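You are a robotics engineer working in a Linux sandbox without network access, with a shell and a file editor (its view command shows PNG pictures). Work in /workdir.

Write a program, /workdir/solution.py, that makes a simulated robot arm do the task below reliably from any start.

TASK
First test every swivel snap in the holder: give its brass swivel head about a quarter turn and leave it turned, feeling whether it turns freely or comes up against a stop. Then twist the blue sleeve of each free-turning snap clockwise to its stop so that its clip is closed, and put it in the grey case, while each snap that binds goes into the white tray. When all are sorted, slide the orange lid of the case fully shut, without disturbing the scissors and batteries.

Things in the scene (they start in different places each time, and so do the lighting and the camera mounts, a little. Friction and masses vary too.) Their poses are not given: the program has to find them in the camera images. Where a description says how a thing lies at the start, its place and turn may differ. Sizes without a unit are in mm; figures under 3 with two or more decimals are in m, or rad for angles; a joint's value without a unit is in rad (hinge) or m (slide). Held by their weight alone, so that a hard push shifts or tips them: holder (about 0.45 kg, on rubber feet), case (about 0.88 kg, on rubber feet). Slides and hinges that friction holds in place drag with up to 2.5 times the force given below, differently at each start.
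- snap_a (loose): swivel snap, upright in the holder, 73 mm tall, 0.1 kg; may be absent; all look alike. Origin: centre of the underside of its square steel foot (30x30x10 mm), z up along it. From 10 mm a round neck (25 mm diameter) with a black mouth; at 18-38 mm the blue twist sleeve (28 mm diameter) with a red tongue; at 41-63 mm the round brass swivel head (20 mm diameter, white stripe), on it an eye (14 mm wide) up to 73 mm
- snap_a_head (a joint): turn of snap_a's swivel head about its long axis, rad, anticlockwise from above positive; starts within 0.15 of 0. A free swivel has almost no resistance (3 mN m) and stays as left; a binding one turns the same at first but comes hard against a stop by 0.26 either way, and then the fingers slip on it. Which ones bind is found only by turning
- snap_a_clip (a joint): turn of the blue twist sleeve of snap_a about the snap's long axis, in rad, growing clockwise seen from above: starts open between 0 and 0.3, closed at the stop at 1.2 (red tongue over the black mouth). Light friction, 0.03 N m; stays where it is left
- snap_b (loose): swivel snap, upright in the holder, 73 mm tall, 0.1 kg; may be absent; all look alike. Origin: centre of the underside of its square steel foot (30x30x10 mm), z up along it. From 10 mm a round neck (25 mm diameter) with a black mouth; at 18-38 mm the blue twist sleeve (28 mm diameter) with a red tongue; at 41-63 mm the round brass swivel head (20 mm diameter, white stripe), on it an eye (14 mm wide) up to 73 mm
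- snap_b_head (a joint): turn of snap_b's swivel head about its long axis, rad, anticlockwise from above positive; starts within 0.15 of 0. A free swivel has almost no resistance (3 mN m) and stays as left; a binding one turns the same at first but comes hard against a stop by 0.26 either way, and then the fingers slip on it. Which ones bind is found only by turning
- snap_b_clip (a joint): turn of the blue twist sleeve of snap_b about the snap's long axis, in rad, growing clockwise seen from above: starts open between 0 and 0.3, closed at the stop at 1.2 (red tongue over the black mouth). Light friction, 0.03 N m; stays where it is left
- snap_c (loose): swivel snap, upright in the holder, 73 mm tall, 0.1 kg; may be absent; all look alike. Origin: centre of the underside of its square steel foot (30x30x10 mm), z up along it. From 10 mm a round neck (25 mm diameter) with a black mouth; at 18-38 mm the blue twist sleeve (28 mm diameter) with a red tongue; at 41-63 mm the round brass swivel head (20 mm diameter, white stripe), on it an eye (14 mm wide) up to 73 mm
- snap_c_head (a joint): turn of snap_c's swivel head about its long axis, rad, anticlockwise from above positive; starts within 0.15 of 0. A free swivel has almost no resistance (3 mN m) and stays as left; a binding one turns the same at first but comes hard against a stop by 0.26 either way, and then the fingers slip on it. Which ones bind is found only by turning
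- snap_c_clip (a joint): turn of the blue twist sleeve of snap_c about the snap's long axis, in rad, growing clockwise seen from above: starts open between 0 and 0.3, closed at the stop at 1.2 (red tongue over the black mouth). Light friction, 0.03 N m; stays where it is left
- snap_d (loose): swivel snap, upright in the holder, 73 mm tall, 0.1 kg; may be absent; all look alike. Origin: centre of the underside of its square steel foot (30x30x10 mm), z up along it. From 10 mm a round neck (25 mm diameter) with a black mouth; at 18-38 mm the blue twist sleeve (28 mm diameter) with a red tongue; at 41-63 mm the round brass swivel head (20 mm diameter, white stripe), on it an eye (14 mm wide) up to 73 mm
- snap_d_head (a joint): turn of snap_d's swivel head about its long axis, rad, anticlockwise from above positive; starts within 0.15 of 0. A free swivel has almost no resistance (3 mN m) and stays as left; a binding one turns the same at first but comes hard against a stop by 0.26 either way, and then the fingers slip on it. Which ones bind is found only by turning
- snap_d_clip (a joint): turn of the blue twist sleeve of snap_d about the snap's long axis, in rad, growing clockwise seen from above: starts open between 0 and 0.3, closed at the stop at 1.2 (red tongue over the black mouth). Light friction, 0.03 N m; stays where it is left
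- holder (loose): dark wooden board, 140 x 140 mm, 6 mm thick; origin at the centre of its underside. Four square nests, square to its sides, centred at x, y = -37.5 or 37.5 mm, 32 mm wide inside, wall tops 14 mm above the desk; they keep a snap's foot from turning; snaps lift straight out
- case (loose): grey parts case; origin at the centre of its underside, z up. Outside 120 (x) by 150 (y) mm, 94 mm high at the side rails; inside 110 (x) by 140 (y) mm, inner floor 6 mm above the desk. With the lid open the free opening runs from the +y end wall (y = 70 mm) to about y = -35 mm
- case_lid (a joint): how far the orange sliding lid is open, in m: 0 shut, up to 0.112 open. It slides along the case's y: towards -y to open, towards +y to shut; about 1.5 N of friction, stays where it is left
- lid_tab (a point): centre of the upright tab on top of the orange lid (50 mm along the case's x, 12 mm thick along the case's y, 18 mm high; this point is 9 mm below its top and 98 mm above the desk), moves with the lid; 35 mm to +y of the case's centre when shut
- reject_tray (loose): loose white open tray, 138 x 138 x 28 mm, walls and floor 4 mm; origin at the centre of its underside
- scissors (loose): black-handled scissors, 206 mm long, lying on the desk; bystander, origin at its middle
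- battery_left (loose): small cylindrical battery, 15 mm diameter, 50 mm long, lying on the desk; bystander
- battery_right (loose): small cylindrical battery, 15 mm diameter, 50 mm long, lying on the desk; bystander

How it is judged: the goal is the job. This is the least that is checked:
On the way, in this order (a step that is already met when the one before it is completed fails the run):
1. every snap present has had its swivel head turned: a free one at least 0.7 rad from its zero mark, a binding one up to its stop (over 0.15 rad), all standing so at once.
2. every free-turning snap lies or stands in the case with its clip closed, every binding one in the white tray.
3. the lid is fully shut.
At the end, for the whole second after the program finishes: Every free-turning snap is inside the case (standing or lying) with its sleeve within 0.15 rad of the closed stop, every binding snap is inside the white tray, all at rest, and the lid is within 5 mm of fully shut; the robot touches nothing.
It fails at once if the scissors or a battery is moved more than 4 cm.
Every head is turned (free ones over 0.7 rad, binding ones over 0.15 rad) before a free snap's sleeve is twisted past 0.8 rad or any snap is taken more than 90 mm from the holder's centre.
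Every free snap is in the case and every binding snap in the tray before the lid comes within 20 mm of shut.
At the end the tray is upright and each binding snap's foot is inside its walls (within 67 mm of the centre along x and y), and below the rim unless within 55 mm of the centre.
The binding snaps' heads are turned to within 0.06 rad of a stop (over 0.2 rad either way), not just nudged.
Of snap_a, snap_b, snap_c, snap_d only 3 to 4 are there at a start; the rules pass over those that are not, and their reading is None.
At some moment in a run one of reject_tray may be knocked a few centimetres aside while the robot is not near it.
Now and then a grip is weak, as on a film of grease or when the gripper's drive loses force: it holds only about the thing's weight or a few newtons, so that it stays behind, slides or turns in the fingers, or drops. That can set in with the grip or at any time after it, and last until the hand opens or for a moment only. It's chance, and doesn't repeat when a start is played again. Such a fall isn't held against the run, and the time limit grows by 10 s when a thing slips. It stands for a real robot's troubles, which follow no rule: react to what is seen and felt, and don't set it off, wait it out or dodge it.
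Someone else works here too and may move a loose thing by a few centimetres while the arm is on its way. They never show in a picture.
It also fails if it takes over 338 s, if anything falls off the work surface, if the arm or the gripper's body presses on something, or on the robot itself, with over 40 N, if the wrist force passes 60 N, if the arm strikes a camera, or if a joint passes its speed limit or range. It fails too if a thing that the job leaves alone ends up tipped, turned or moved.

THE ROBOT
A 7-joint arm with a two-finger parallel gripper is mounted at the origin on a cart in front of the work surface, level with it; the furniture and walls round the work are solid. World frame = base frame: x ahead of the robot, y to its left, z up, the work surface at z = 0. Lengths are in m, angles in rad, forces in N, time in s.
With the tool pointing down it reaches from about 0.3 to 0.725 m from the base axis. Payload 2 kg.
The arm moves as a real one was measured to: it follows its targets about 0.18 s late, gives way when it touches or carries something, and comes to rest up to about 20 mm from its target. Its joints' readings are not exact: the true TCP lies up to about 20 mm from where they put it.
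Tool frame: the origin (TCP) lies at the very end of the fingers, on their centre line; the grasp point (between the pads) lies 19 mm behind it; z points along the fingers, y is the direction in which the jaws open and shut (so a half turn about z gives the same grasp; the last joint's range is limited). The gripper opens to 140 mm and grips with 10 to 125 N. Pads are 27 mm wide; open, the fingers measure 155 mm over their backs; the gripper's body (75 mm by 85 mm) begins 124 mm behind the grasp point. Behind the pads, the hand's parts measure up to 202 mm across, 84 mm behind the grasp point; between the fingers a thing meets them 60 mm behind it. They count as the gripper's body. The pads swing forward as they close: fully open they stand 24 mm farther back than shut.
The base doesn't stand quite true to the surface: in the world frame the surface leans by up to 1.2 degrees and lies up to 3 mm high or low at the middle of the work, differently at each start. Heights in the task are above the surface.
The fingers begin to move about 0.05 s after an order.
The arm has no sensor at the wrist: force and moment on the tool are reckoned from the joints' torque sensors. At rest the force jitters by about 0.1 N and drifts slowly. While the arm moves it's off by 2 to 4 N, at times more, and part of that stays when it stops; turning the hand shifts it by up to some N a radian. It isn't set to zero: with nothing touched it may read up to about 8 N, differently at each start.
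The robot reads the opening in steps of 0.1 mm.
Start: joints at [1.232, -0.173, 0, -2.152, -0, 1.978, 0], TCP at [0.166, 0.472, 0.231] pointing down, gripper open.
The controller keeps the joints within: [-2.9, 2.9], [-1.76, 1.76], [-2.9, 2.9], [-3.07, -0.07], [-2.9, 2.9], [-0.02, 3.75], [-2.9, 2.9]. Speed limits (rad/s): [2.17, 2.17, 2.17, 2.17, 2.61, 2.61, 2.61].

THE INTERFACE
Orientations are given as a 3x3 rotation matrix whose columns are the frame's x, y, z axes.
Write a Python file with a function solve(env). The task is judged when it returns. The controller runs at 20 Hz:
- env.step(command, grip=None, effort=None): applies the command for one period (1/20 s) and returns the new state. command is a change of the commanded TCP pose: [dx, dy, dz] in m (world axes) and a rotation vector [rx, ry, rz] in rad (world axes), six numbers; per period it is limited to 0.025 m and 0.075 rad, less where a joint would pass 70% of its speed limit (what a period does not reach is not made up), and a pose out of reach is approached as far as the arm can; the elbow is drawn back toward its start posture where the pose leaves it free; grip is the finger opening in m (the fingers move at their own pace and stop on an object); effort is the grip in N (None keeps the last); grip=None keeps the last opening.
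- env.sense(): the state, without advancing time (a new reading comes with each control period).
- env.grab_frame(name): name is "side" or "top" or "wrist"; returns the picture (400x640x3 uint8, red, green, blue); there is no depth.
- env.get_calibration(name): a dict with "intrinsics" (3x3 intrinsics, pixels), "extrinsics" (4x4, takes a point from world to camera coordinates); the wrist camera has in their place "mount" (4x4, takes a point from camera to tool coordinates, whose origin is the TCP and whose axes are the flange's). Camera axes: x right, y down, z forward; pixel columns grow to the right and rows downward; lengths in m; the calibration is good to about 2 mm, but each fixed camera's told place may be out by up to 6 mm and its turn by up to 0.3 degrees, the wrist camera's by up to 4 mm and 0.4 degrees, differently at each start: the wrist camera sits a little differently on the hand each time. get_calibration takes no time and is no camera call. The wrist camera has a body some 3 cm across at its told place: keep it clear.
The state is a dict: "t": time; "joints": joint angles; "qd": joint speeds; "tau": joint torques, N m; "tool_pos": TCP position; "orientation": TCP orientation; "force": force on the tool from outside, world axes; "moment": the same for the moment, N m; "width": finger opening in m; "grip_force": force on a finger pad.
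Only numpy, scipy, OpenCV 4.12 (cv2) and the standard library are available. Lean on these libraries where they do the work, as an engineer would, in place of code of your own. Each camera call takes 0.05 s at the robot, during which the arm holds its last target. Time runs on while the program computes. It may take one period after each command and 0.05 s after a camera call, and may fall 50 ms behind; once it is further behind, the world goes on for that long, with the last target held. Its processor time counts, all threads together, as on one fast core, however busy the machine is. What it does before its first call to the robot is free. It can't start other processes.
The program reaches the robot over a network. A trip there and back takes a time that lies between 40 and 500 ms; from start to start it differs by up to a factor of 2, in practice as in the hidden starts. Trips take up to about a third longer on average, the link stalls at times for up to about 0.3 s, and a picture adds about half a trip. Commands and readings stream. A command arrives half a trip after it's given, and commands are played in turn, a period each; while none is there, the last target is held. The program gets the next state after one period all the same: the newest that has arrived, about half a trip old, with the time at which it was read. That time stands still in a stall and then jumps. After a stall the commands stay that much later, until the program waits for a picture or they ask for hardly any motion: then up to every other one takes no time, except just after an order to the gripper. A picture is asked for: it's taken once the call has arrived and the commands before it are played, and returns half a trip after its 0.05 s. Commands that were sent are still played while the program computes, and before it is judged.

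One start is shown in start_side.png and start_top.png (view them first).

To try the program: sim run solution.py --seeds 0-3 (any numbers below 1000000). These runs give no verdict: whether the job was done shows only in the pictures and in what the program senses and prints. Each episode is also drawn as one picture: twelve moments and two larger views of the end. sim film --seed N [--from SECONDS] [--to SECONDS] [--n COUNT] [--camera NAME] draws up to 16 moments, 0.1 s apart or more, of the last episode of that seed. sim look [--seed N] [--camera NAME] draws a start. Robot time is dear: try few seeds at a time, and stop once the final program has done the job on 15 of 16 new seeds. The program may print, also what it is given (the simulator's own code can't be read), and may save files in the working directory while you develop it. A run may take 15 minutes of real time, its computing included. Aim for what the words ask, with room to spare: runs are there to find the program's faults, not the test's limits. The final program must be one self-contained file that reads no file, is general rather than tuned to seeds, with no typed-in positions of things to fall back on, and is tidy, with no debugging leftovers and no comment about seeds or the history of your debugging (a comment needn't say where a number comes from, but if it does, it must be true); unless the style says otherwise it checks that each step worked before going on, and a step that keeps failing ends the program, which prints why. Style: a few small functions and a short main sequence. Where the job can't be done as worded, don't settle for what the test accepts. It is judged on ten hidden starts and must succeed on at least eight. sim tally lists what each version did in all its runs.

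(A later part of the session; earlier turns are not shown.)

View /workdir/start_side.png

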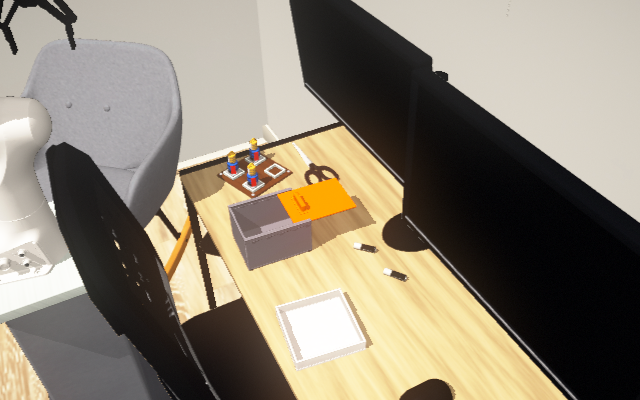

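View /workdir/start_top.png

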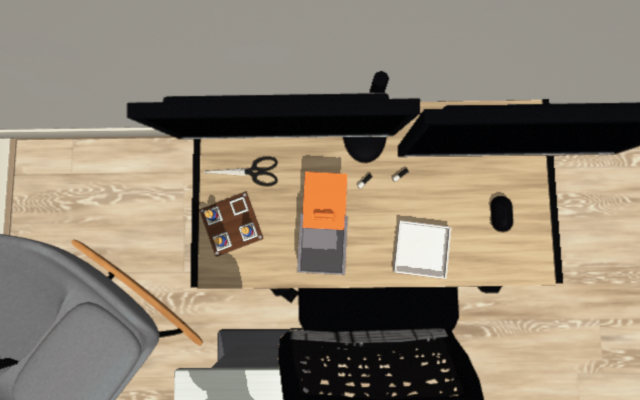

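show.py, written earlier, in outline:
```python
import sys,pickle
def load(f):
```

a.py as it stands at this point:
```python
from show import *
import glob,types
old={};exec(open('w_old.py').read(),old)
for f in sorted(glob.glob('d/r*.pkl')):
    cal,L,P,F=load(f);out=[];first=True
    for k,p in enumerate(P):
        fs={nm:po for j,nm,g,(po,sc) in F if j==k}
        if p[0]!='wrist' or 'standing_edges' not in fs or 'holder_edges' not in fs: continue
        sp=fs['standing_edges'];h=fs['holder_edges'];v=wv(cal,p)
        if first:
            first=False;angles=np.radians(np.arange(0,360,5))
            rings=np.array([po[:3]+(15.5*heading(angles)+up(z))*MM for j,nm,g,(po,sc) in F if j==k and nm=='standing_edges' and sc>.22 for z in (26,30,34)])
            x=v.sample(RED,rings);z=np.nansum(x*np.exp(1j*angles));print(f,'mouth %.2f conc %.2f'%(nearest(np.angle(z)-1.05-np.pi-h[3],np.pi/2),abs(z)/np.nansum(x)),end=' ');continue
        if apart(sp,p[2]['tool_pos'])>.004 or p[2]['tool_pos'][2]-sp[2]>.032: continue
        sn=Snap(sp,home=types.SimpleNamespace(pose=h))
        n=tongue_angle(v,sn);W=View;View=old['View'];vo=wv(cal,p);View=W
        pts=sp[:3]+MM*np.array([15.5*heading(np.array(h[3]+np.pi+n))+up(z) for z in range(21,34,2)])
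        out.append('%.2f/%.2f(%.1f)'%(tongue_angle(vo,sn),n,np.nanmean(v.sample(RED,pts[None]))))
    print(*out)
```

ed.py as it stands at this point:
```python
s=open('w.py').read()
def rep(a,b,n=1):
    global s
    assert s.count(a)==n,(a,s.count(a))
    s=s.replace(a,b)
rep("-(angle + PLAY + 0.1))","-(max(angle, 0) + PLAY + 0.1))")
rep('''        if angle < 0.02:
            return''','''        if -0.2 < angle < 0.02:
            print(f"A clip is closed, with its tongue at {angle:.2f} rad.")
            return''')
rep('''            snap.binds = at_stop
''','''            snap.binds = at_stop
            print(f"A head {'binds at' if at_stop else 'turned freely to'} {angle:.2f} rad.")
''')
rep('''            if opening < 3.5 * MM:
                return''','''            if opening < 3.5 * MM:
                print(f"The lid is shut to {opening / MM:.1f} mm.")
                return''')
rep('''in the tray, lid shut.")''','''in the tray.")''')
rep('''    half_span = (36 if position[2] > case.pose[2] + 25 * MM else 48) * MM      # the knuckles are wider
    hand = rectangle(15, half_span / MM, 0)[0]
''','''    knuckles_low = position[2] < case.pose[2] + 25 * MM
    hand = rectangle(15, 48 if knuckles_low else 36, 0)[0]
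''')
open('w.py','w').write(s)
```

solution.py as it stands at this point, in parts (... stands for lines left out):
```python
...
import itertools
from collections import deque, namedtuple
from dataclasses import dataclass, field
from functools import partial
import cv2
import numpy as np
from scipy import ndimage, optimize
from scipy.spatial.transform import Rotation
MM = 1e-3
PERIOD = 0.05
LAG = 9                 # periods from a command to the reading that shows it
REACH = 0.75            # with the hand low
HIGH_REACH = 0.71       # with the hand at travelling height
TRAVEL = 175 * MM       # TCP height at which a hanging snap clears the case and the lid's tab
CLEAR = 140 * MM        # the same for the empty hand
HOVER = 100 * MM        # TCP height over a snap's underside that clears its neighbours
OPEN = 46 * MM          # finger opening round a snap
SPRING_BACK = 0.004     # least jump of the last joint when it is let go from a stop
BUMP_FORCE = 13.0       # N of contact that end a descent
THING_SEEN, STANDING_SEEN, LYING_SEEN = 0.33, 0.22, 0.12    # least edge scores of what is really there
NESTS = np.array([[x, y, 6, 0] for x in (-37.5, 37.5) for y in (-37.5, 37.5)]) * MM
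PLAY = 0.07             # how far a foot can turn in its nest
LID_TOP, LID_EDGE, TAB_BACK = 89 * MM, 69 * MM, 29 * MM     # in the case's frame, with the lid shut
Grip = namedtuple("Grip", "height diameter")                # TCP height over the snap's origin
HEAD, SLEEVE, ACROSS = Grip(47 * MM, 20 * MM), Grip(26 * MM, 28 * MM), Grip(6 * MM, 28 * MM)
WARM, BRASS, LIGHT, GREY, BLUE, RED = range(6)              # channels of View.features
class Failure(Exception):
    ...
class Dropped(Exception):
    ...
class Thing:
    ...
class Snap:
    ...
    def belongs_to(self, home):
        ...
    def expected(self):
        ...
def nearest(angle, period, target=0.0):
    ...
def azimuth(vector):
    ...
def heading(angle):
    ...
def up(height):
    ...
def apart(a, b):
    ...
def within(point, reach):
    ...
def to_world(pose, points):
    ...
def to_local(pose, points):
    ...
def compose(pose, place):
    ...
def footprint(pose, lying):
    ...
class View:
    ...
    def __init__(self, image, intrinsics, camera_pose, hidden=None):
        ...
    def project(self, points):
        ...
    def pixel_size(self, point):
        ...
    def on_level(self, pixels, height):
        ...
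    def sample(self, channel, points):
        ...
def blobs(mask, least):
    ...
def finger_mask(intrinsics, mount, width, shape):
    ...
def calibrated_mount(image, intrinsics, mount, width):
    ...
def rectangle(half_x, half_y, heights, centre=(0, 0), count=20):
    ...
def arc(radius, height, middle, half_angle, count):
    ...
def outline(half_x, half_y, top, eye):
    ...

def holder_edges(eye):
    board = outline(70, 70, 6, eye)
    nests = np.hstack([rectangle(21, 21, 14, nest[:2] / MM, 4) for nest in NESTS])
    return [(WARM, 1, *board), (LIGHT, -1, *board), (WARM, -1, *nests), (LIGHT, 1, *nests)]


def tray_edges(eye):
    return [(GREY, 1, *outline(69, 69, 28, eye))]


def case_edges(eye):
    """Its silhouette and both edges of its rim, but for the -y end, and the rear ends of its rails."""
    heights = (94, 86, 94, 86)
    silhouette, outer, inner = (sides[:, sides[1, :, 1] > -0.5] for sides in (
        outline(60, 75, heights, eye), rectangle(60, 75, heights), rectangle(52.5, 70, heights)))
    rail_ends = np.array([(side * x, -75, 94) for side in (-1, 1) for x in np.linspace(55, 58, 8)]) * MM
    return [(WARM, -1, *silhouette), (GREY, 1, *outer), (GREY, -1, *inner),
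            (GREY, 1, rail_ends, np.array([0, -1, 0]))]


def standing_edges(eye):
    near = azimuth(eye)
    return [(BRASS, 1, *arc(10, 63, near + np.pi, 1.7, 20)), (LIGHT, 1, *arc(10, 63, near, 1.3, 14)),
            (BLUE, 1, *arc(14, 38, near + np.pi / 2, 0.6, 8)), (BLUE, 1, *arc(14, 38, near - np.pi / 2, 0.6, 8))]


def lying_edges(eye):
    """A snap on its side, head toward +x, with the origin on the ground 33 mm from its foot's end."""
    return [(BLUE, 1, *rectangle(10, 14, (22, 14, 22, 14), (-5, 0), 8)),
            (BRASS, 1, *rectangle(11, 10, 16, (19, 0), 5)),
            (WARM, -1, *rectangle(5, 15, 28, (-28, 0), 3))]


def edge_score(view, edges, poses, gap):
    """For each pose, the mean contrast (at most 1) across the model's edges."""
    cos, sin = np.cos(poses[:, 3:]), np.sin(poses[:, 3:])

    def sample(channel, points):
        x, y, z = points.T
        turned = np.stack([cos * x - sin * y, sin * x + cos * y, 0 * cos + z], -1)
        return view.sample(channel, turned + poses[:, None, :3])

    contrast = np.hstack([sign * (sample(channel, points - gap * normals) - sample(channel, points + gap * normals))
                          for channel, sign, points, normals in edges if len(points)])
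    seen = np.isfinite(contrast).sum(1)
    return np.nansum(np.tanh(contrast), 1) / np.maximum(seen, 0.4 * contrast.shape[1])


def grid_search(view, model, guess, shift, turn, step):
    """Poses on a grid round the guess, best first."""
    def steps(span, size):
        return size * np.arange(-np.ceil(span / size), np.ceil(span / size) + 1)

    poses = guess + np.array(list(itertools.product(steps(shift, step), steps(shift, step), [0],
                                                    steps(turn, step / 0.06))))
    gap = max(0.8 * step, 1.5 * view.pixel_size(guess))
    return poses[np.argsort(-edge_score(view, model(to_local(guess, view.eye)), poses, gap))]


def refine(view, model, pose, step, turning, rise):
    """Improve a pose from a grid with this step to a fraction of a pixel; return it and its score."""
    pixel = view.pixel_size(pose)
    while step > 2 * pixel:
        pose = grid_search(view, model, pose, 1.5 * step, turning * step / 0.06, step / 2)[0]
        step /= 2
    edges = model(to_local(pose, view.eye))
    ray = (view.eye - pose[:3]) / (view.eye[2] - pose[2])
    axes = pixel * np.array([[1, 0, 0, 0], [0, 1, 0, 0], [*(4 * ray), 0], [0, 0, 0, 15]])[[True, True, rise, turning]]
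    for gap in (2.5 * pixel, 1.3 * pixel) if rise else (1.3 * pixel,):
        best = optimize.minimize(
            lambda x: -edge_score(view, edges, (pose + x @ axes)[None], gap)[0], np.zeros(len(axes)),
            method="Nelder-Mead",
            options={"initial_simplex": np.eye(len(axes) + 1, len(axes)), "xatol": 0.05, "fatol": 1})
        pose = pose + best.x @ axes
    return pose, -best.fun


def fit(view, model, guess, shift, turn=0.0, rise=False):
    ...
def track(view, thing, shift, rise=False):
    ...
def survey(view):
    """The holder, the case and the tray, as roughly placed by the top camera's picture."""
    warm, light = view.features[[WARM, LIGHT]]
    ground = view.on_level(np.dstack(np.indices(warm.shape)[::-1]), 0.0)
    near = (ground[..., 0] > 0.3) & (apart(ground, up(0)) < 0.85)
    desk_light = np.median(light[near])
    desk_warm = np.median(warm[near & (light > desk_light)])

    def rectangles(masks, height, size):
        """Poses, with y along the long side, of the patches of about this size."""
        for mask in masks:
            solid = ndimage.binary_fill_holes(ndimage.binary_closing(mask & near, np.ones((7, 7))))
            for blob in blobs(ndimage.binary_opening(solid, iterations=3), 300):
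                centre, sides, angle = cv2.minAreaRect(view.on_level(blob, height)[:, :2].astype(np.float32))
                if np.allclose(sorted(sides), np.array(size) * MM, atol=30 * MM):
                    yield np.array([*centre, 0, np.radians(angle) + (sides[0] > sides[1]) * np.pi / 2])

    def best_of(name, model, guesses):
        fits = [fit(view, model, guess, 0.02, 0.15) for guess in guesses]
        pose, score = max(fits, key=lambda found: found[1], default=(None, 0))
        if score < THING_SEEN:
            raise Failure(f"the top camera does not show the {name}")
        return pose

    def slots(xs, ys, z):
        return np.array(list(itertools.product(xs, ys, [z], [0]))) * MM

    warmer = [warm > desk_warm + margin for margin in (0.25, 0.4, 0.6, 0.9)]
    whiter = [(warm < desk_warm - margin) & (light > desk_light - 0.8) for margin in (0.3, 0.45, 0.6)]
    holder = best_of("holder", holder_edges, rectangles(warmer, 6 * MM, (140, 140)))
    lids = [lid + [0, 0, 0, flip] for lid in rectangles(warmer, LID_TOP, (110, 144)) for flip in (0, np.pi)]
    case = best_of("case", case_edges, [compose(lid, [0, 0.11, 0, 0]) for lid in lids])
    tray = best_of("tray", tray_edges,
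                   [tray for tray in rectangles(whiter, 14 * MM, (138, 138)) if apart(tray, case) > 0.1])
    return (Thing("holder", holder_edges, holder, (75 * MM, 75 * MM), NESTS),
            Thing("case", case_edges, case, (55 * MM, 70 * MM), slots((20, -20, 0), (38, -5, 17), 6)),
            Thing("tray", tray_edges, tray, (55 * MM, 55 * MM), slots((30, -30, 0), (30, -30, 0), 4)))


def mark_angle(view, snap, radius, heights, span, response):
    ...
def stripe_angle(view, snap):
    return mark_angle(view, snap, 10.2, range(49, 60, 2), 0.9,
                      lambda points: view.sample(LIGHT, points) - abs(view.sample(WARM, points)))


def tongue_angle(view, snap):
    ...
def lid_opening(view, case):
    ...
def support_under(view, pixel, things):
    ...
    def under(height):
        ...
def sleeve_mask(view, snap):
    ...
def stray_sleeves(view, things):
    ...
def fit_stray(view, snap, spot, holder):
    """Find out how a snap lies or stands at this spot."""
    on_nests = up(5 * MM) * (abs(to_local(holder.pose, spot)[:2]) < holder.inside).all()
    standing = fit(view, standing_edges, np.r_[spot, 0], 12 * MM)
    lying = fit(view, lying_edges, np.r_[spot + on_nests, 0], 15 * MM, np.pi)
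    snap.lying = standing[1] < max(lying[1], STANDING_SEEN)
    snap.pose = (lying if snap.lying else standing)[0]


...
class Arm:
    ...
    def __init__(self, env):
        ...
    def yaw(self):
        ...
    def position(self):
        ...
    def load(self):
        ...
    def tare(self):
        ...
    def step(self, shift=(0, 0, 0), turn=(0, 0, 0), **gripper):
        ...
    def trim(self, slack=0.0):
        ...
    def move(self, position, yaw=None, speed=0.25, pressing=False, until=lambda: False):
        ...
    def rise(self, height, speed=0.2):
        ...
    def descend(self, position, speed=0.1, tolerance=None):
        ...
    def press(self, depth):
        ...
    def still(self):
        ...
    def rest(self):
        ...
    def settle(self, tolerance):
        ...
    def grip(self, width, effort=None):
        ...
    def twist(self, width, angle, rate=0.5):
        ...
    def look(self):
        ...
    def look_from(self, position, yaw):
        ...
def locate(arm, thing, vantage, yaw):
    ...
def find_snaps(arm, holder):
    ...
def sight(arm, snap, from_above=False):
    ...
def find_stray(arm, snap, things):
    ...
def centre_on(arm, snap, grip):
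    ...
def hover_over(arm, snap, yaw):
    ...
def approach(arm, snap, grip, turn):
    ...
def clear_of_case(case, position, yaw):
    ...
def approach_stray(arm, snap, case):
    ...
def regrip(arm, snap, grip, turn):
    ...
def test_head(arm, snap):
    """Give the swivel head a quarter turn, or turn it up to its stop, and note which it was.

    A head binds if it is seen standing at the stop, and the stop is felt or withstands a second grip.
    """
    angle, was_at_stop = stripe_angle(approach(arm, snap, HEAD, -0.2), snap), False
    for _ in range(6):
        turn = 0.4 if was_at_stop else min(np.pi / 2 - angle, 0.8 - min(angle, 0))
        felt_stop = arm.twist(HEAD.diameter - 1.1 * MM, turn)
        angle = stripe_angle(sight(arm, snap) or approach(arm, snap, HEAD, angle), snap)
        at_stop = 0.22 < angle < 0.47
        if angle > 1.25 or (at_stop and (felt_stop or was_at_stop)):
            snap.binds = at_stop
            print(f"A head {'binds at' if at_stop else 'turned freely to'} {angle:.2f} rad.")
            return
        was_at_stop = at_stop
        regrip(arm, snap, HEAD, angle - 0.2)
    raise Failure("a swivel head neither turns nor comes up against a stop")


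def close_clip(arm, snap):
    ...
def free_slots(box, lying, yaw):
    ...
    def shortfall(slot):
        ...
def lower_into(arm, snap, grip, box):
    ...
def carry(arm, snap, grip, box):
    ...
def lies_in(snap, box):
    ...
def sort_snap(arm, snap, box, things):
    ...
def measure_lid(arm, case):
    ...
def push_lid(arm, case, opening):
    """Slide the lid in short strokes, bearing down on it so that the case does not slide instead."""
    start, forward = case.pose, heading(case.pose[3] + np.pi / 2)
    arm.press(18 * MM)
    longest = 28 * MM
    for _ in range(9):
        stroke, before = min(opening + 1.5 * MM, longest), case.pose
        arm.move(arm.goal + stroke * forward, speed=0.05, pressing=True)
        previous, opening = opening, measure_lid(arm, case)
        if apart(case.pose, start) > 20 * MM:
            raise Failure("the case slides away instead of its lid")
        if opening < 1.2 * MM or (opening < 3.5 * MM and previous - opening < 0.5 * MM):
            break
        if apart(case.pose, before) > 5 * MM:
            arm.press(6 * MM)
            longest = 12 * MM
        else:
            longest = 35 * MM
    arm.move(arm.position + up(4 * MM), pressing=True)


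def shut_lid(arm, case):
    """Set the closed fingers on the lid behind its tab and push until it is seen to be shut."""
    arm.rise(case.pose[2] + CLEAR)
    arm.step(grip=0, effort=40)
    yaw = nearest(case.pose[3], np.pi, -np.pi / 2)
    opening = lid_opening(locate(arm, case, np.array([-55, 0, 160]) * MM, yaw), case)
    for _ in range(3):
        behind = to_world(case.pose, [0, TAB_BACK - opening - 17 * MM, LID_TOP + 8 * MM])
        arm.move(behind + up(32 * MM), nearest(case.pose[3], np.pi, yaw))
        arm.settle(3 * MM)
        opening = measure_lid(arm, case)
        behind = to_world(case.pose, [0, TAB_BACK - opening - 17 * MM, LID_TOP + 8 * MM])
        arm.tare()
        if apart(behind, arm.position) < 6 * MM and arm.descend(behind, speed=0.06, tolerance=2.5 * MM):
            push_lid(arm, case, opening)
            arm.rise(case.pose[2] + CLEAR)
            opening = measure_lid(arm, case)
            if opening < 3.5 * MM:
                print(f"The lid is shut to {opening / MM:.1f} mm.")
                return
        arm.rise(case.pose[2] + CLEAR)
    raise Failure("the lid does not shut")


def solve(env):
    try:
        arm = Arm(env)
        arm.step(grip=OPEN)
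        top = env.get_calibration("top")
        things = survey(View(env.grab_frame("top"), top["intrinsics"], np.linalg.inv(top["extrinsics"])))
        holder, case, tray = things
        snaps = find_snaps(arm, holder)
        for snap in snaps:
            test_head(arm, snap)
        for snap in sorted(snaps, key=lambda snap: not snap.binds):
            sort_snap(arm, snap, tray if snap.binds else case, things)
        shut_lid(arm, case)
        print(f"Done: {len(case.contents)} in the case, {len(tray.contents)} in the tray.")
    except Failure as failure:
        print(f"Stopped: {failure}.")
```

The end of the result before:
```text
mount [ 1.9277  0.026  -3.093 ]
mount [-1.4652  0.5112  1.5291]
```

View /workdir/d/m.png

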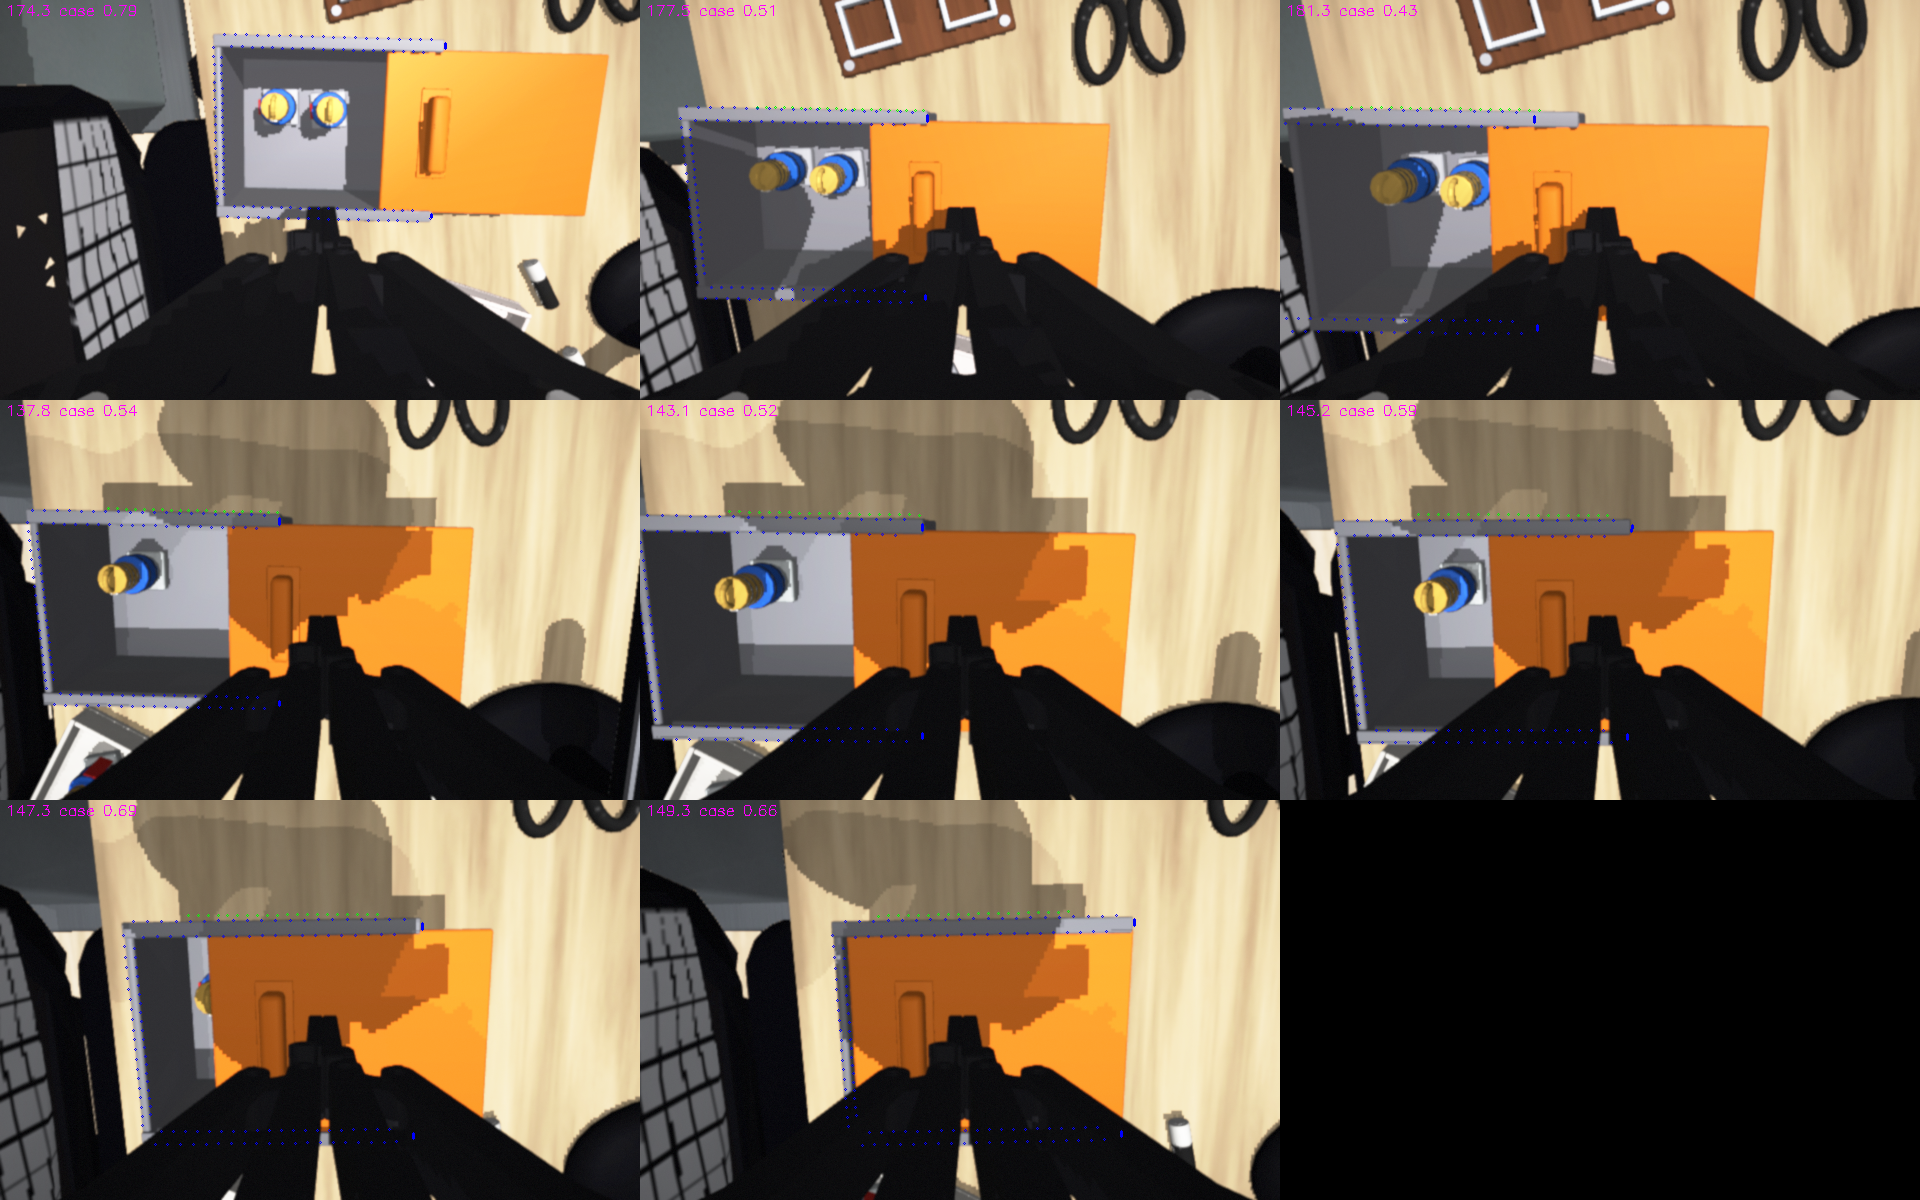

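```bash
cd /workdir; cat > a.py <<'E'
from show import *
import types
ims=[]
for f,ts in (('3450',(18.5,43.0)),('3452',(34.6,46.3))):
  cal,L,P,F=load('d/r%s.pkl'%f)
  for k,p in enumerate(P):
    if min(abs(p[2]['t']-t) for t in ts)<.3:
        v=wv(cal,p);fs={nm:po for j,nm,g,(po,sc) in F if j==k}
        sp=fs['standing_edges'];h=fs['holder_edges'];col=[]
        print(stripe_angle(v,Snap(sp,home=types.SimpleNamespace(pose=h))))
        g=(np.indices((460,460))-230)*1e-4
        for z in (10,71):
            pts=to_world(np.r_[sp[:3],h[3]],np.dstack([g[0],g[1],0*g[0]+z*MM]))
            c=cv2.remap(np.ascontiguousarray(p[1][...,::-1]),v.project(pts).astype(np.float32),None,cv2.INTER_CUBIC)
            c=(255*(c/255)**.6).astype(np.uint8)
            if z==71:
                for a,cl in ((.26,(255,0,0)),):
                  for b in (0,np.pi/2):
                    for r in range(-120,121,15): cv2.circle(c,(int(230+r*np.sin(a+b)),int(230+r*np.cos(a+b))),1,cl,-1)
            else: cv2.rectangle(c,(80,80),(380,380),(0,255,0))
            col.append(c)
        pts=sp[:3]+MM*(10.2*heading(h[3]+np.pi+.26+(np.arange(460)-230)[None]/300+0*np.arange(200)[:,None])+np.linspace(40,64,200)[:,None,None]*up(1))
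        c=cv2.remap(np.ascontiguousarray(p[1][...,::-1]),v.project(pts).astype(np.float32),None,cv2.INTER_CUBIC);c=(255*(c/255)**.6).astype(np.uint8);c[::4,230]=(255,0,0)
        ims.append(np.vstack(col+[c]))
cv2.imwrite('d/m.png',np.hstack(ims))
E
python3 a.py
```

View /workdir/d/m.png

```text
mount [-1.4652  0.5112  1.5291]
0.25966012794908444
0.22348651847572398
mount [ 1.9277  0.026  -3.093 ]
0.28421069463449733
0.2628856114258573
```

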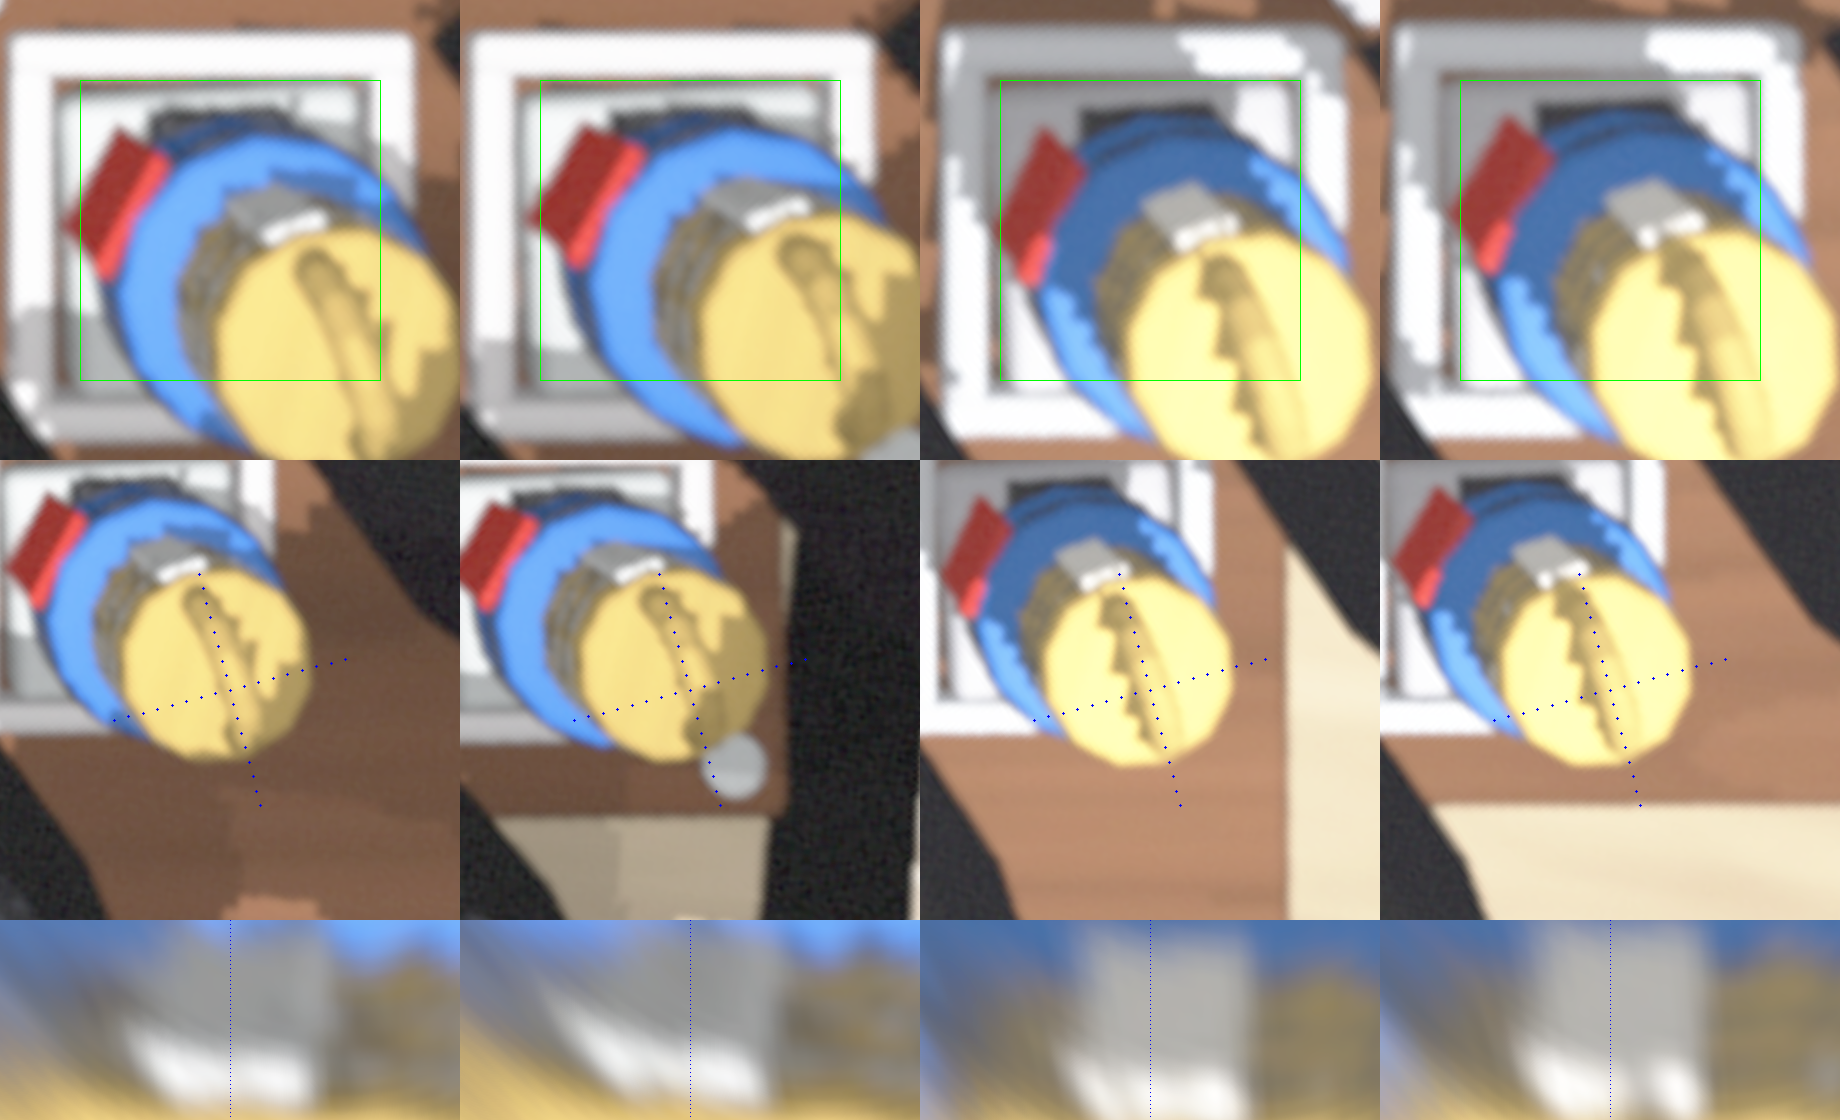

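```bash
cd /workdir; cp w.py w_old.py; cat > ed.py <<'E'
s=open('w.py').read()
def rep(a,b,n=1):
    global s
    assert s.count(a)==n,(a,s.count(a))
    s=s.replace(a,b)
def between(a,b,new):
    global s
    i=s.index(a);j=s.index(b,i);s=s[:i]+new+s[j:]
rep('''def edge_score(view, edges, poses, gap):
    """For each pose, the mean contrast (at most 1) across the model's edges."""''','''def edge_contrast(view, edges, poses, gap):
    """For each pose, the contrast (at most 1) across each edge point; NaN where it is hidden."""''')
between("    contrast = np.hstack([sign","def grid_search(",'''    return np.tanh(np.hstack([
        sign * (sample(channel, points - gap * normals) - sample(channel, points + gap * normals))
        for channel, sign, points, normals in edges if len(points)]))


''')
rep("np.argsort(-edge_score(view, model(to_local(guess, view.eye)), poses, gap))","np.argsort(-np.nansum(edge_contrast(view, model(to_local(guess, view.eye)), poses, gap), 1))")
rep("    return poses[np.argsort(-np.nansum(edge_contrast(view, model(to_local(guess, view.eye)), poses, gap), 1))]",
"    contrast = edge_contrast(view, model(to_local(guess, view.eye)), poses, gap)\n    return poses[np.argsort(-np.nansum(contrast, 1))]")
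rep('''def refine(view''','''def edge_score(view, edges, pose, gap):
    """The mean contrast across the edges that are in view."""
    contrast = edge_contrast(view, edges, pose[None], gap)
    return np.nansum(contrast) / max(np.isfinite(contrast).sum(), 0.4 * contrast.size)


def refine(view''')
rep("-edge_score(view, edges, (pose + x @ axes)[None], gap)[0]","-edge_score(view, edges, pose + x @ axes, gap)")
open('w.py','w').write(s)
E
python3 ed.py
cat > a.py <<'E'
from show import *
import glob,types
old={};exec(open('w_old.py').read(),old)
R=(10.2,10.8,11.2,11.6);A=[];N=0
for f in sorted(glob.glob('d/r*.pkl')):
    cal,L,P,F=load(f)
    for k,p in enumerate(P):
        if p[0]!='wrist': continue
        fk=[x for x in F if x[0]==k]
        if not fk: continue
        v=wv(cal,p)
        for j,nm,g,(po,sc) in fk:
            z=p[2]['tool_pos'][2]
            if nm=='lying_edges' or apart(g,p[2]['tool_pos'])>.16: continue
            sh={'standing_edges':.009,'holder_edges':.06 if z>.09 else .01,'case_edges':.025 if z<.15 else .09,'tray_edges':.09}[nm];tn=0 if nm[0]=='s' else 4*sh+.04
            a=fit(v,globals()[nm],g,sh,tn);b=old['fit'](v,old[nm],g,sh,tn);N+=1
            if apart(a[0],b[0])>.0015 or abs(a[1]-b[1])>.05: print(f,'%.1f'%p[2]['t'],nm,'new',(a[0]-g),'%.2f'%a[1],'old',b[0]-g,'%.2f'%b[1])
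        fs={nm:po for j,nm,g,(po,sc) in fk}
        if 'standing_edges' in fs and 'holder_edges' in fs:
            sp=fs['standing_edges'];h=fs['holder_edges']
            if apart(sp,p[2]['tool_pos'])<.005 and .04<p[2]['tool_pos'][2]-sp[2]<.055 and p[2]['t']<65:
                sn=Snap(sp,home=types.SimpleNamespace(pose=h))
                r=[mark_angle(v,sn,x,range(49,60,2),.9,lambda q:v.sample(LIGHT,q)-abs(v.sample(WARM,q))) for x in R]
                if .19<r[0]<.5: A.append(r)
A=np.array(A);print(N,len(A),A.mean(0),A.std(0),A.min(0),A.max(0))
E
time python3 a.py | grep -v ^mount
```

```text
d/r2762.pkl 60.7 case_edges new [-0.0015 -0.0166  0.     -0.018 ] 0.47 old [-0.0013 -0.0212  0.     -0.0212] 0.47
d/r2764.pkl 137.0 tray_edges new [-0.0666  0.0627  0.     -0.141 ] 0.32 old [ 0.0009 -0.001   0.      0.0058] 0.47
d/r2764.pkl 140.5 tray_edges new [-0.0488  0.071   0.      0.0199] 0.35 old [-0.0863 -0.1049  0.      0.0393] 0.33
d/r2764.pkl 150.3 tray_edges new [-0.008   0.0214  0.      0.0039] 0.38 old [-0.0162  0.0235  0.      0.0041] 0.41
d/r2764.pkl 153.8 case_edges new [ 0.0159  0.066   0.     -0.3409] 0.13 old [-0.0421  0.0851  0.     -0.3976] 0.23
d/r2967.pkl 134.9 case_edges new [-0.0055  0.0006  0.      0.0049] 0.49 old [0.0009 0.0006 0.     0.0029] 0.50
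d/r2967.pkl 141.9 case_edges new [-0.0065  0.0014  0.      0.002 ] 0.47 old [0.0009 0.0013 0.     0.0019] 0.44
d/r2971.pkl 151.1 case_edges new [0.0001 0.     0.     0.0028] 0.53 old [0.0016 0.0005 0.     0.0079] 0.53
d/r3061.pkl 68.4 case_edges new [ 0.0227 -0.012   0.     -0.0051] 0.45 old [-0.0004 -0.0143  0.     -0.0076] 0.65
d/r3061.pkl 70.5 tray_edges new [ 0.0016  0.0103  0.     -0.0123] 0.47 old [-0.0021  0.0038  0.     -0.0086] 0.49
d/r3064.pkl 95.2 tray_edges new [-0.0025 -0.0653  0.     -0.0287] 0.66 old [ 0.0058 -0.0735  0.     -0.0252] 0.67
d/r3181.pkl 178.2 case_edges new [-0.001   0.0002  0.     -0.0126] 0.49 old [-0.0011  0.0017  0.      0.0017] 0.48
d/r3183.pkl 55.0 case_edges new [-0.0167  0.0098  0.     -0.0359] 0.53 old [-0.0505  0.0105  0.     -0.0471] 0.49
d/r3450.pkl 6.3 standing_edges new [ 0.006  -0.0078  0.      0.    ] 0.05 old [ 0.0091 -0.0076  0.      0.    ] 0.05
d/r3452.pkl 181.3 case_edges new [-0.0005  0.0012  0.      0.0038] 0.46 old [-0.0219  0.0041  0.      0.0059] 0.43
1648 39 [0.2752 0.3137 0.3382 0.3582] [0.0335 0.044  0.049  0.0571] [0.1965 0.1615 0.1465 0.1215] [0.3386 0.3786 0.3936 0.4049]

real	3m3.502s
user	3m4.837s
sys	0m8.335s
```

```bash
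cd /workdir; cat > a.py <<'E'
from show import *
import glob,types
old={};exec(open('w_old.py').read(),old)
R=(10.2,10.8,11.2,11.6);ims=[]
for f in sorted(glob.glob('d/r*.pkl')):
    cal,L,P,F=load(f)
    for k,p in enumerate(P):
        if p[0]!='wrist': continue
        fk=[x for x in F if x[0]==k]
        fs={nm:po for j,nm,g,(po,sc) in fk}
        if (f[3:7],round(p[2]['t'],1)) in (('2967',134.9),('2967',141.9),('3061',68.4),('3181',178.2),('2762',60.7),('2764',137.0)):
            v=wv(cal,p);im=p[1][...,::-1].copy();nm='tray_edges' if f[3:7]=='2764' else 'case_edges'
            g=[x[2] for x in fk if x[1]==nm][0];sh=.025 if p[2]['tool_pos'][2]<.15 and nm[0]=='c' else .09
            for ft,cl in ((fit,(0,255,0)),(old['fit'],(0,0,255))):
                po=ft(v,globals()[nm],g,sh,4*sh+.04)[0]
                for ch,sg,pt,n in globals()[nm](to_local(po,v.eye)):
                    for u in v.project(to_world(po,pt)): cv2.circle(im,(int(u[0]+.5),int(u[1]+.5)),1,cl)
            ims.append(im)
        if 'standing_edges' in fs and 'holder_edges' in fs:
            sp=fs['standing_edges'];h=fs['holder_edges']
            if apart(sp,p[2]['tool_pos'])<.005 and .04<p[2]['tool_pos'][2]-sp[2]<.055 and p[2]['t']<65:
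                sn=Snap(sp,home=types.SimpleNamespace(pose=h));v=wv(cal,p)
                r=[mark_angle(v,sn,x,range(49,60,2),.9,lambda q:v.sample(LIGHT,q)-abs(v.sample(WARM,q))) for x in R]
                if .19<r[0]<.5: print(f,'%.1f'%p[2]['t'],'hand %.2f'%(azimuth(p[2]['orientation'][:,0])-h[3]),np.round(r,2))
ims+=[ims[0]*0]*(-len(ims)%3)
cv2.imwrite('d/m.png',np.vstack([np.hstack(ims[i:i+3]) for i in range(0,len(ims),3)]))
E
python3 a.py | grep -v ^mount
```

View /workdir/d/m.png

```text
d/r2019.pkl 17.2 hand 0.58 [0.32 0.35 0.36 0.37]
d/r2023.pkl 22.5 hand 0.58 [0.29 0.33 0.35 0.37]
d/r2023.pkl 36.5 hand 0.63 [0.28 0.33 0.35 0.36]
d/r2023.pkl 38.2 hand 0.10 [0.3  0.3  0.29 0.29]
d/r2023.pkl 41.6 hand 0.46 [0.3  0.32 0.34 0.35]
d/r2051.pkl 17.2 hand 0.58 [0.25 0.29 0.33 0.37]
d/r2051.pkl 42.5 hand 0.58 [0.25 0.28 0.32 0.36]
d/r2062.pkl 52.6 hand 0.58 [0.31 0.34 0.36 0.38]
d/r2760.pkl 33.3 hand 0.58 [0.27 0.31 0.33 0.36]
d/r2760.pkl 58.7 hand 0.58 [0.26 0.31 0.33 0.35]
d/r2762.pkl 45.2 hand 0.58 [0.31 0.34 0.35 0.37]
d/r2764.pkl 47.0 hand 0.59 [0.24 0.3  0.34 0.37]
d/r2764.pkl 56.6 hand 0.68 [0.25 0.32 0.36 0.39]
d/r2967.pkl 32.7 hand 0.58 [0.28 0.32 0.34 0.37]
d/r2967.pkl 58.4 hand 0.58 [0.26 0.32 0.34 0.35]
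d/r2968.pkl 46.1 hand 0.58 [0.31 0.34 0.35 0.36]
d/r2970.pkl 47.1 hand 0.59 [0.24 0.31 0.35 0.38]
d/r2970.pkl 56.8 hand 0.67 [0.27 0.35 0.38 0.4 ]
d/r2971.pkl 17.4 hand 0.57 [0.25 0.27 0.3  0.34]
d/r2971.pkl 30.0 hand 0.58 [0.26 0.29 0.33 0.37]
d/r3059.pkl 32.2 hand 0.69 [0.31 0.35 0.38 0.4 ]
d/r3059.pkl 39.2 hand -0.18 [0.2  0.16 0.15 0.12]
d/r3061.pkl 35.1 hand 0.58 [0.28 0.32 0.35 0.37]
d/r3064.pkl 35.1 hand 0.58 [0.25 0.3  0.33 0.35]
d/r3064.pkl 47.3 hand 0.66 [0.26 0.31 0.34 0.36]
d/r3065.pkl 16.2 hand 0.57 [0.32 0.36 0.37 0.39]
d/r3065.pkl 40.1 hand 0.59 [0.33 0.37 0.39 0.4 ]
d/r3180.pkl 16.1 hand 0.57 [0.32 0.36 0.37 0.39]
d/r3180.pkl 40.0 hand 0.59 [0.34 0.38 0.39 0.4 ]
d/r3181.pkl 20.0 hand 0.70 [0.27 0.34 0.37 0.39]
d/r3181.pkl 30.1 hand 0.71 [0.27 0.33 0.36 0.38]
d/r3182.pkl 48.2 hand 0.59 [0.28 0.32 0.35 0.36]
d/r3183.pkl 34.4 hand 0.58 [0.3  0.33 0.35 0.37]
d/r3183.pkl 44.0 hand 0.69 [0.26 0.32 0.35 0.37]
d/r3450.pkl 18.5 hand 0.63 [0.26 0.3  0.35 0.38]
d/r3450.pkl 43.0 hand 0.71 [0.22 0.26 0.33 0.39]
d/r3452.pkl 30.6 hand -0.18 [0.2  0.16 0.15 0.14]
d/r3452.pkl 34.6 hand 0.59 [0.28 0.33 0.35 0.37]
d/r3452.pkl 46.3 hand 0.61 [0.26 0.3  0.33 0.36]
```

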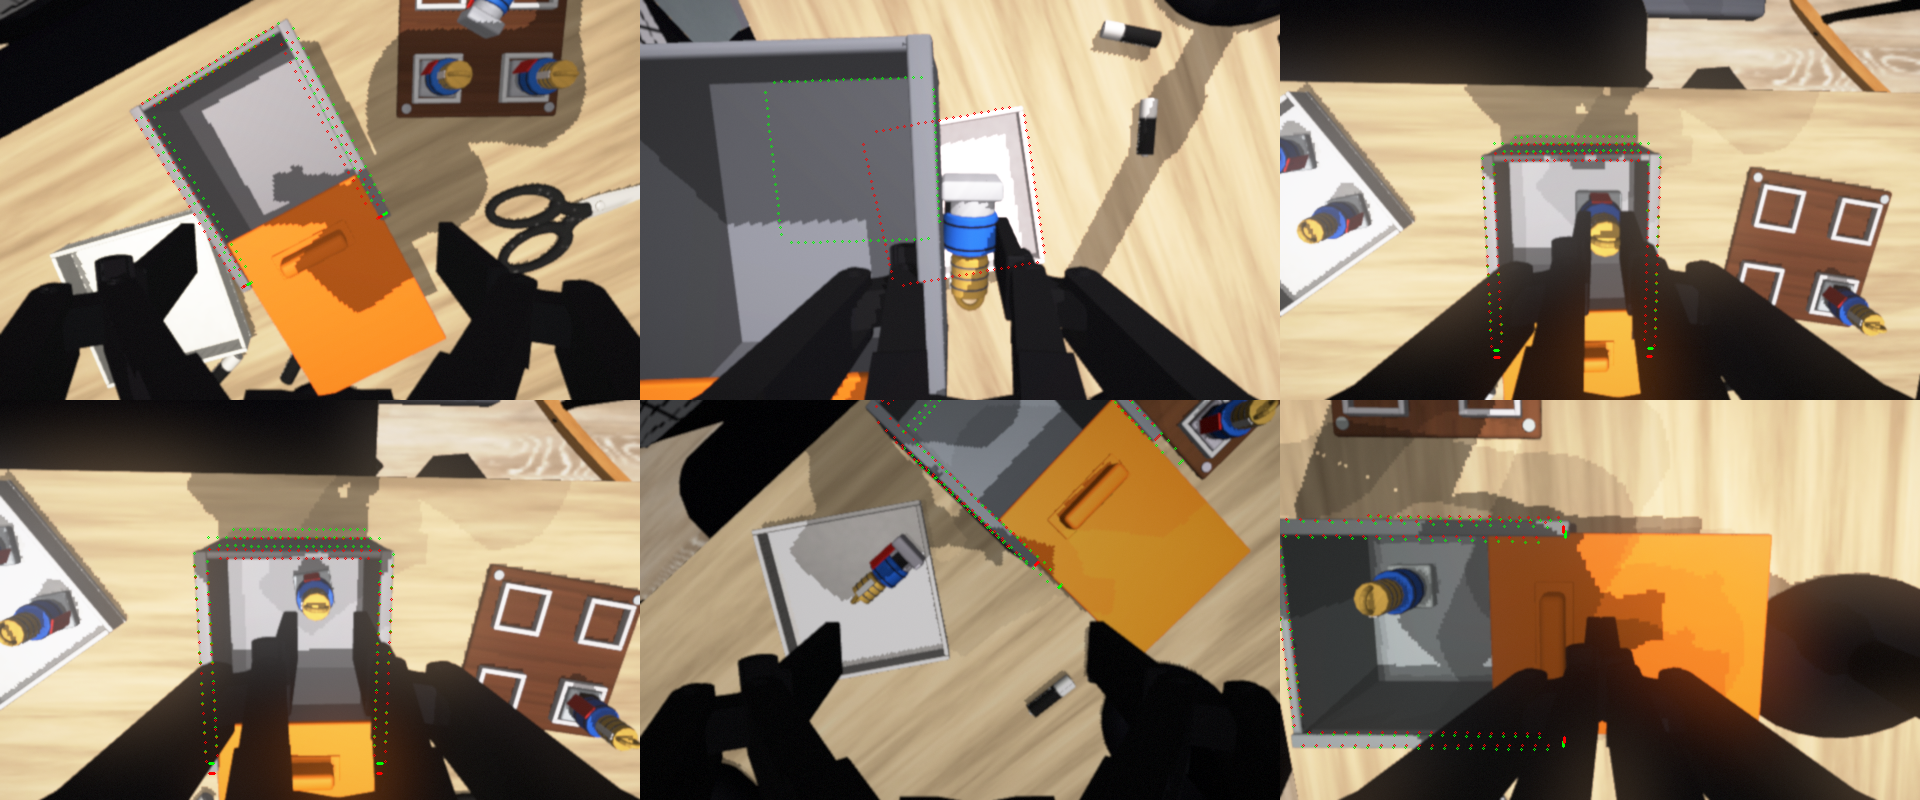

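```bash
cd /workdir; cp w_old.py w.py; cat > ed.py <<'E'
s=open('w.py').read()
def rep(a,b,n=1):
    global s
    assert s.count(a)==n,(a,s.count(a))
    s=s.replace(a,b)
def between(a,b,new):
    global s
    i=s.index(a);j=s.index(b,i);s=s[:i]+new+s[j:]
rep('''    return np.nansum(np.tanh(contrast), 1) / np.maximum(seen, 0.4 * contrast.shape[1])''',
'''    fewest = max(np.median(seen), 0.4 * contrast.shape[1])      # a pose must not gain by hiding its weak edges
    return np.nansum(np.tanh(contrast), 1) / np.maximum(seen, fewest)''')
rep("mark_angle(view, snap, 10.2,","mark_angle(view, snap, 11,")
rep("at_stop = 0.22 < angle < 0.47","at_stop = 0.24 < angle < 0.48")
rep('''        if apart(case.pose, start) > 20 * MM:
            raise Failure("the case slides away instead of its lid")
        if opening < 1.2 * MM or (opening < 3.5 * MM and previous - opening < 0.5 * MM):
''','''        shut = opening < 1.2 * MM or (opening < 3.5 * MM and previous - opening < 0.5 * MM)
        if shut or apart(case.pose, start) > 15 * MM:
''')
between("def shut_lid(","def solve(",'''def shut_lid(arm, case):
    """Set the closed fingers on the lid behind its tab and push until it is seen to be shut."""
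    def behind_tab():
        return to_world(case.pose, [0, TAB_BACK - opening - 17 * MM, LID_TOP + 8 * MM])

    arm.rise(case.pose[2] + CLEAR)
    arm.step(grip=0, effort=40)
    yaw, start = nearest(case.pose[3], np.pi, -np.pi / 2), None
    for _ in range(4):
        opening = lid_opening(locate(arm, case, np.array([-55, 0, 160]) * MM, yaw), case)
        print('lid', opening)  #D
        if start is not None and apart(case.pose, start) > 25 * MM:
            raise Failure("the case slides away instead of its lid")
        arm.move(behind_tab() + up(32 * MM), nearest(case.pose[3], np.pi, yaw))
        arm.settle(3 * MM)
        opening = measure_lid(arm, case)
        arm.tare()
        if apart(behind_tab(), arm.position) < 6 * MM and arm.descend(behind_tab(), 0.06, tolerance=2.5 * MM):
            start = case.pose if start is None else start
            push_lid(arm, case, opening)
        arm.rise(case.pose[2] + CLEAR)
        opening = measure_lid(arm, case)
        if opening < 3.5 * MM:
            print(f"The lid is shut to {opening / MM:.1f} mm.")
            return
    raise Failure("the lid does not shut")


''')
open('w.py','w').write(s)
E
python3 ed.py
cat > a.py <<'E'
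from show import *
import glob,types
from multiprocessing import Pool
old={};exec(open('w_old.py').read(),old)
def one(f):
    cal,L,P,F=load(f)
    for k,p in enumerate(P):
        if p[0]!='wrist': continue
        fk=[x for x in F if x[0]==k]
        if not fk: continue
        v=wv(cal,p)
        for j,nm,g,(po,sc) in fk:
            z=p[2]['tool_pos'][2]
            if nm=='lying_edges' or apart(g,p[2]['tool_pos'])>.16: continue
            sh={'standing_edges':.009,'holder_edges':.06 if z>.09 else .01,'case_edges':.025 if z<.15 else .09,'tray_edges':.09}[nm];tn=0 if nm[0]=='s' else 4*sh+.04
            a=fit(v,globals()[nm],g,sh,tn);b=old['fit'](v,old[nm],g,sh,tn)
            if apart(a[0],b[0])>.0015 or abs(a[1]-b[1])>.05: print(f,'%.1f'%p[2]['t'],nm,'new',(a[0]-g),'%.2f'%a[1],'old',b[0]-g,'%.2f'%b[1],flush=True)
Pool(4).map(one,sorted(glob.glob('d/r*.pkl')))
E
OMP_NUM_THREADS=1 python3 a.py | grep -v ^mount
```

```text
d/r2764.pkl 140.5 tray_edges new [0.0133 0.0573 0.     0.0081] 0.24 old [-0.0863 -0.1049  0.      0.0393] 0.33
d/r2764.pkl 150.3 tray_edges new [-0.008   0.0214  0.      0.0039] 0.38 old [-0.0162  0.0235  0.      0.0041] 0.41
d/r2764.pkl 153.8 case_edges new [ 0.0159  0.066   0.     -0.3409] 0.13 old [-0.0421  0.0851  0.     -0.3976] 0.23
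d/r2762.pkl 60.7 case_edges new [-0.0015 -0.0166  0.     -0.018 ] 0.47 old [-0.0013 -0.0212  0.     -0.0212] 0.47
d/r2967.pkl 141.9 case_edges new [-0.0065  0.0014  0.      0.002 ] 0.47 old [0.0009 0.0013 0.     0.0019] 0.44
d/r2971.pkl 151.1 case_edges new [0.0001 0.     0.     0.0028] 0.53 old [0.0016 0.0005 0.     0.0079] 0.53
d/r3064.pkl 95.2 tray_edges new [-0.0025 -0.0653  0.     -0.0287] 0.66 old [ 0.0058 -0.0735  0.     -0.0252] 0.67
d/r3450.pkl 6.3 standing_edges new [ 0.006  -0.0078  0.      0.    ] 0.05 old [ 0.0091 -0.0076  0.      0.    ] 0.05
d/r3181.pkl 178.2 case_edges new [-0.001   0.0002  0.     -0.0126] 0.49 old [-0.0011  0.0017  0.      0.0017] 0.48
d/r3452.pkl 181.3 case_edges new [-0.0005  0.0012  0.      0.0038] 0.46 old [-0.0219  0.0041  0.      0.0059] 0.43
```

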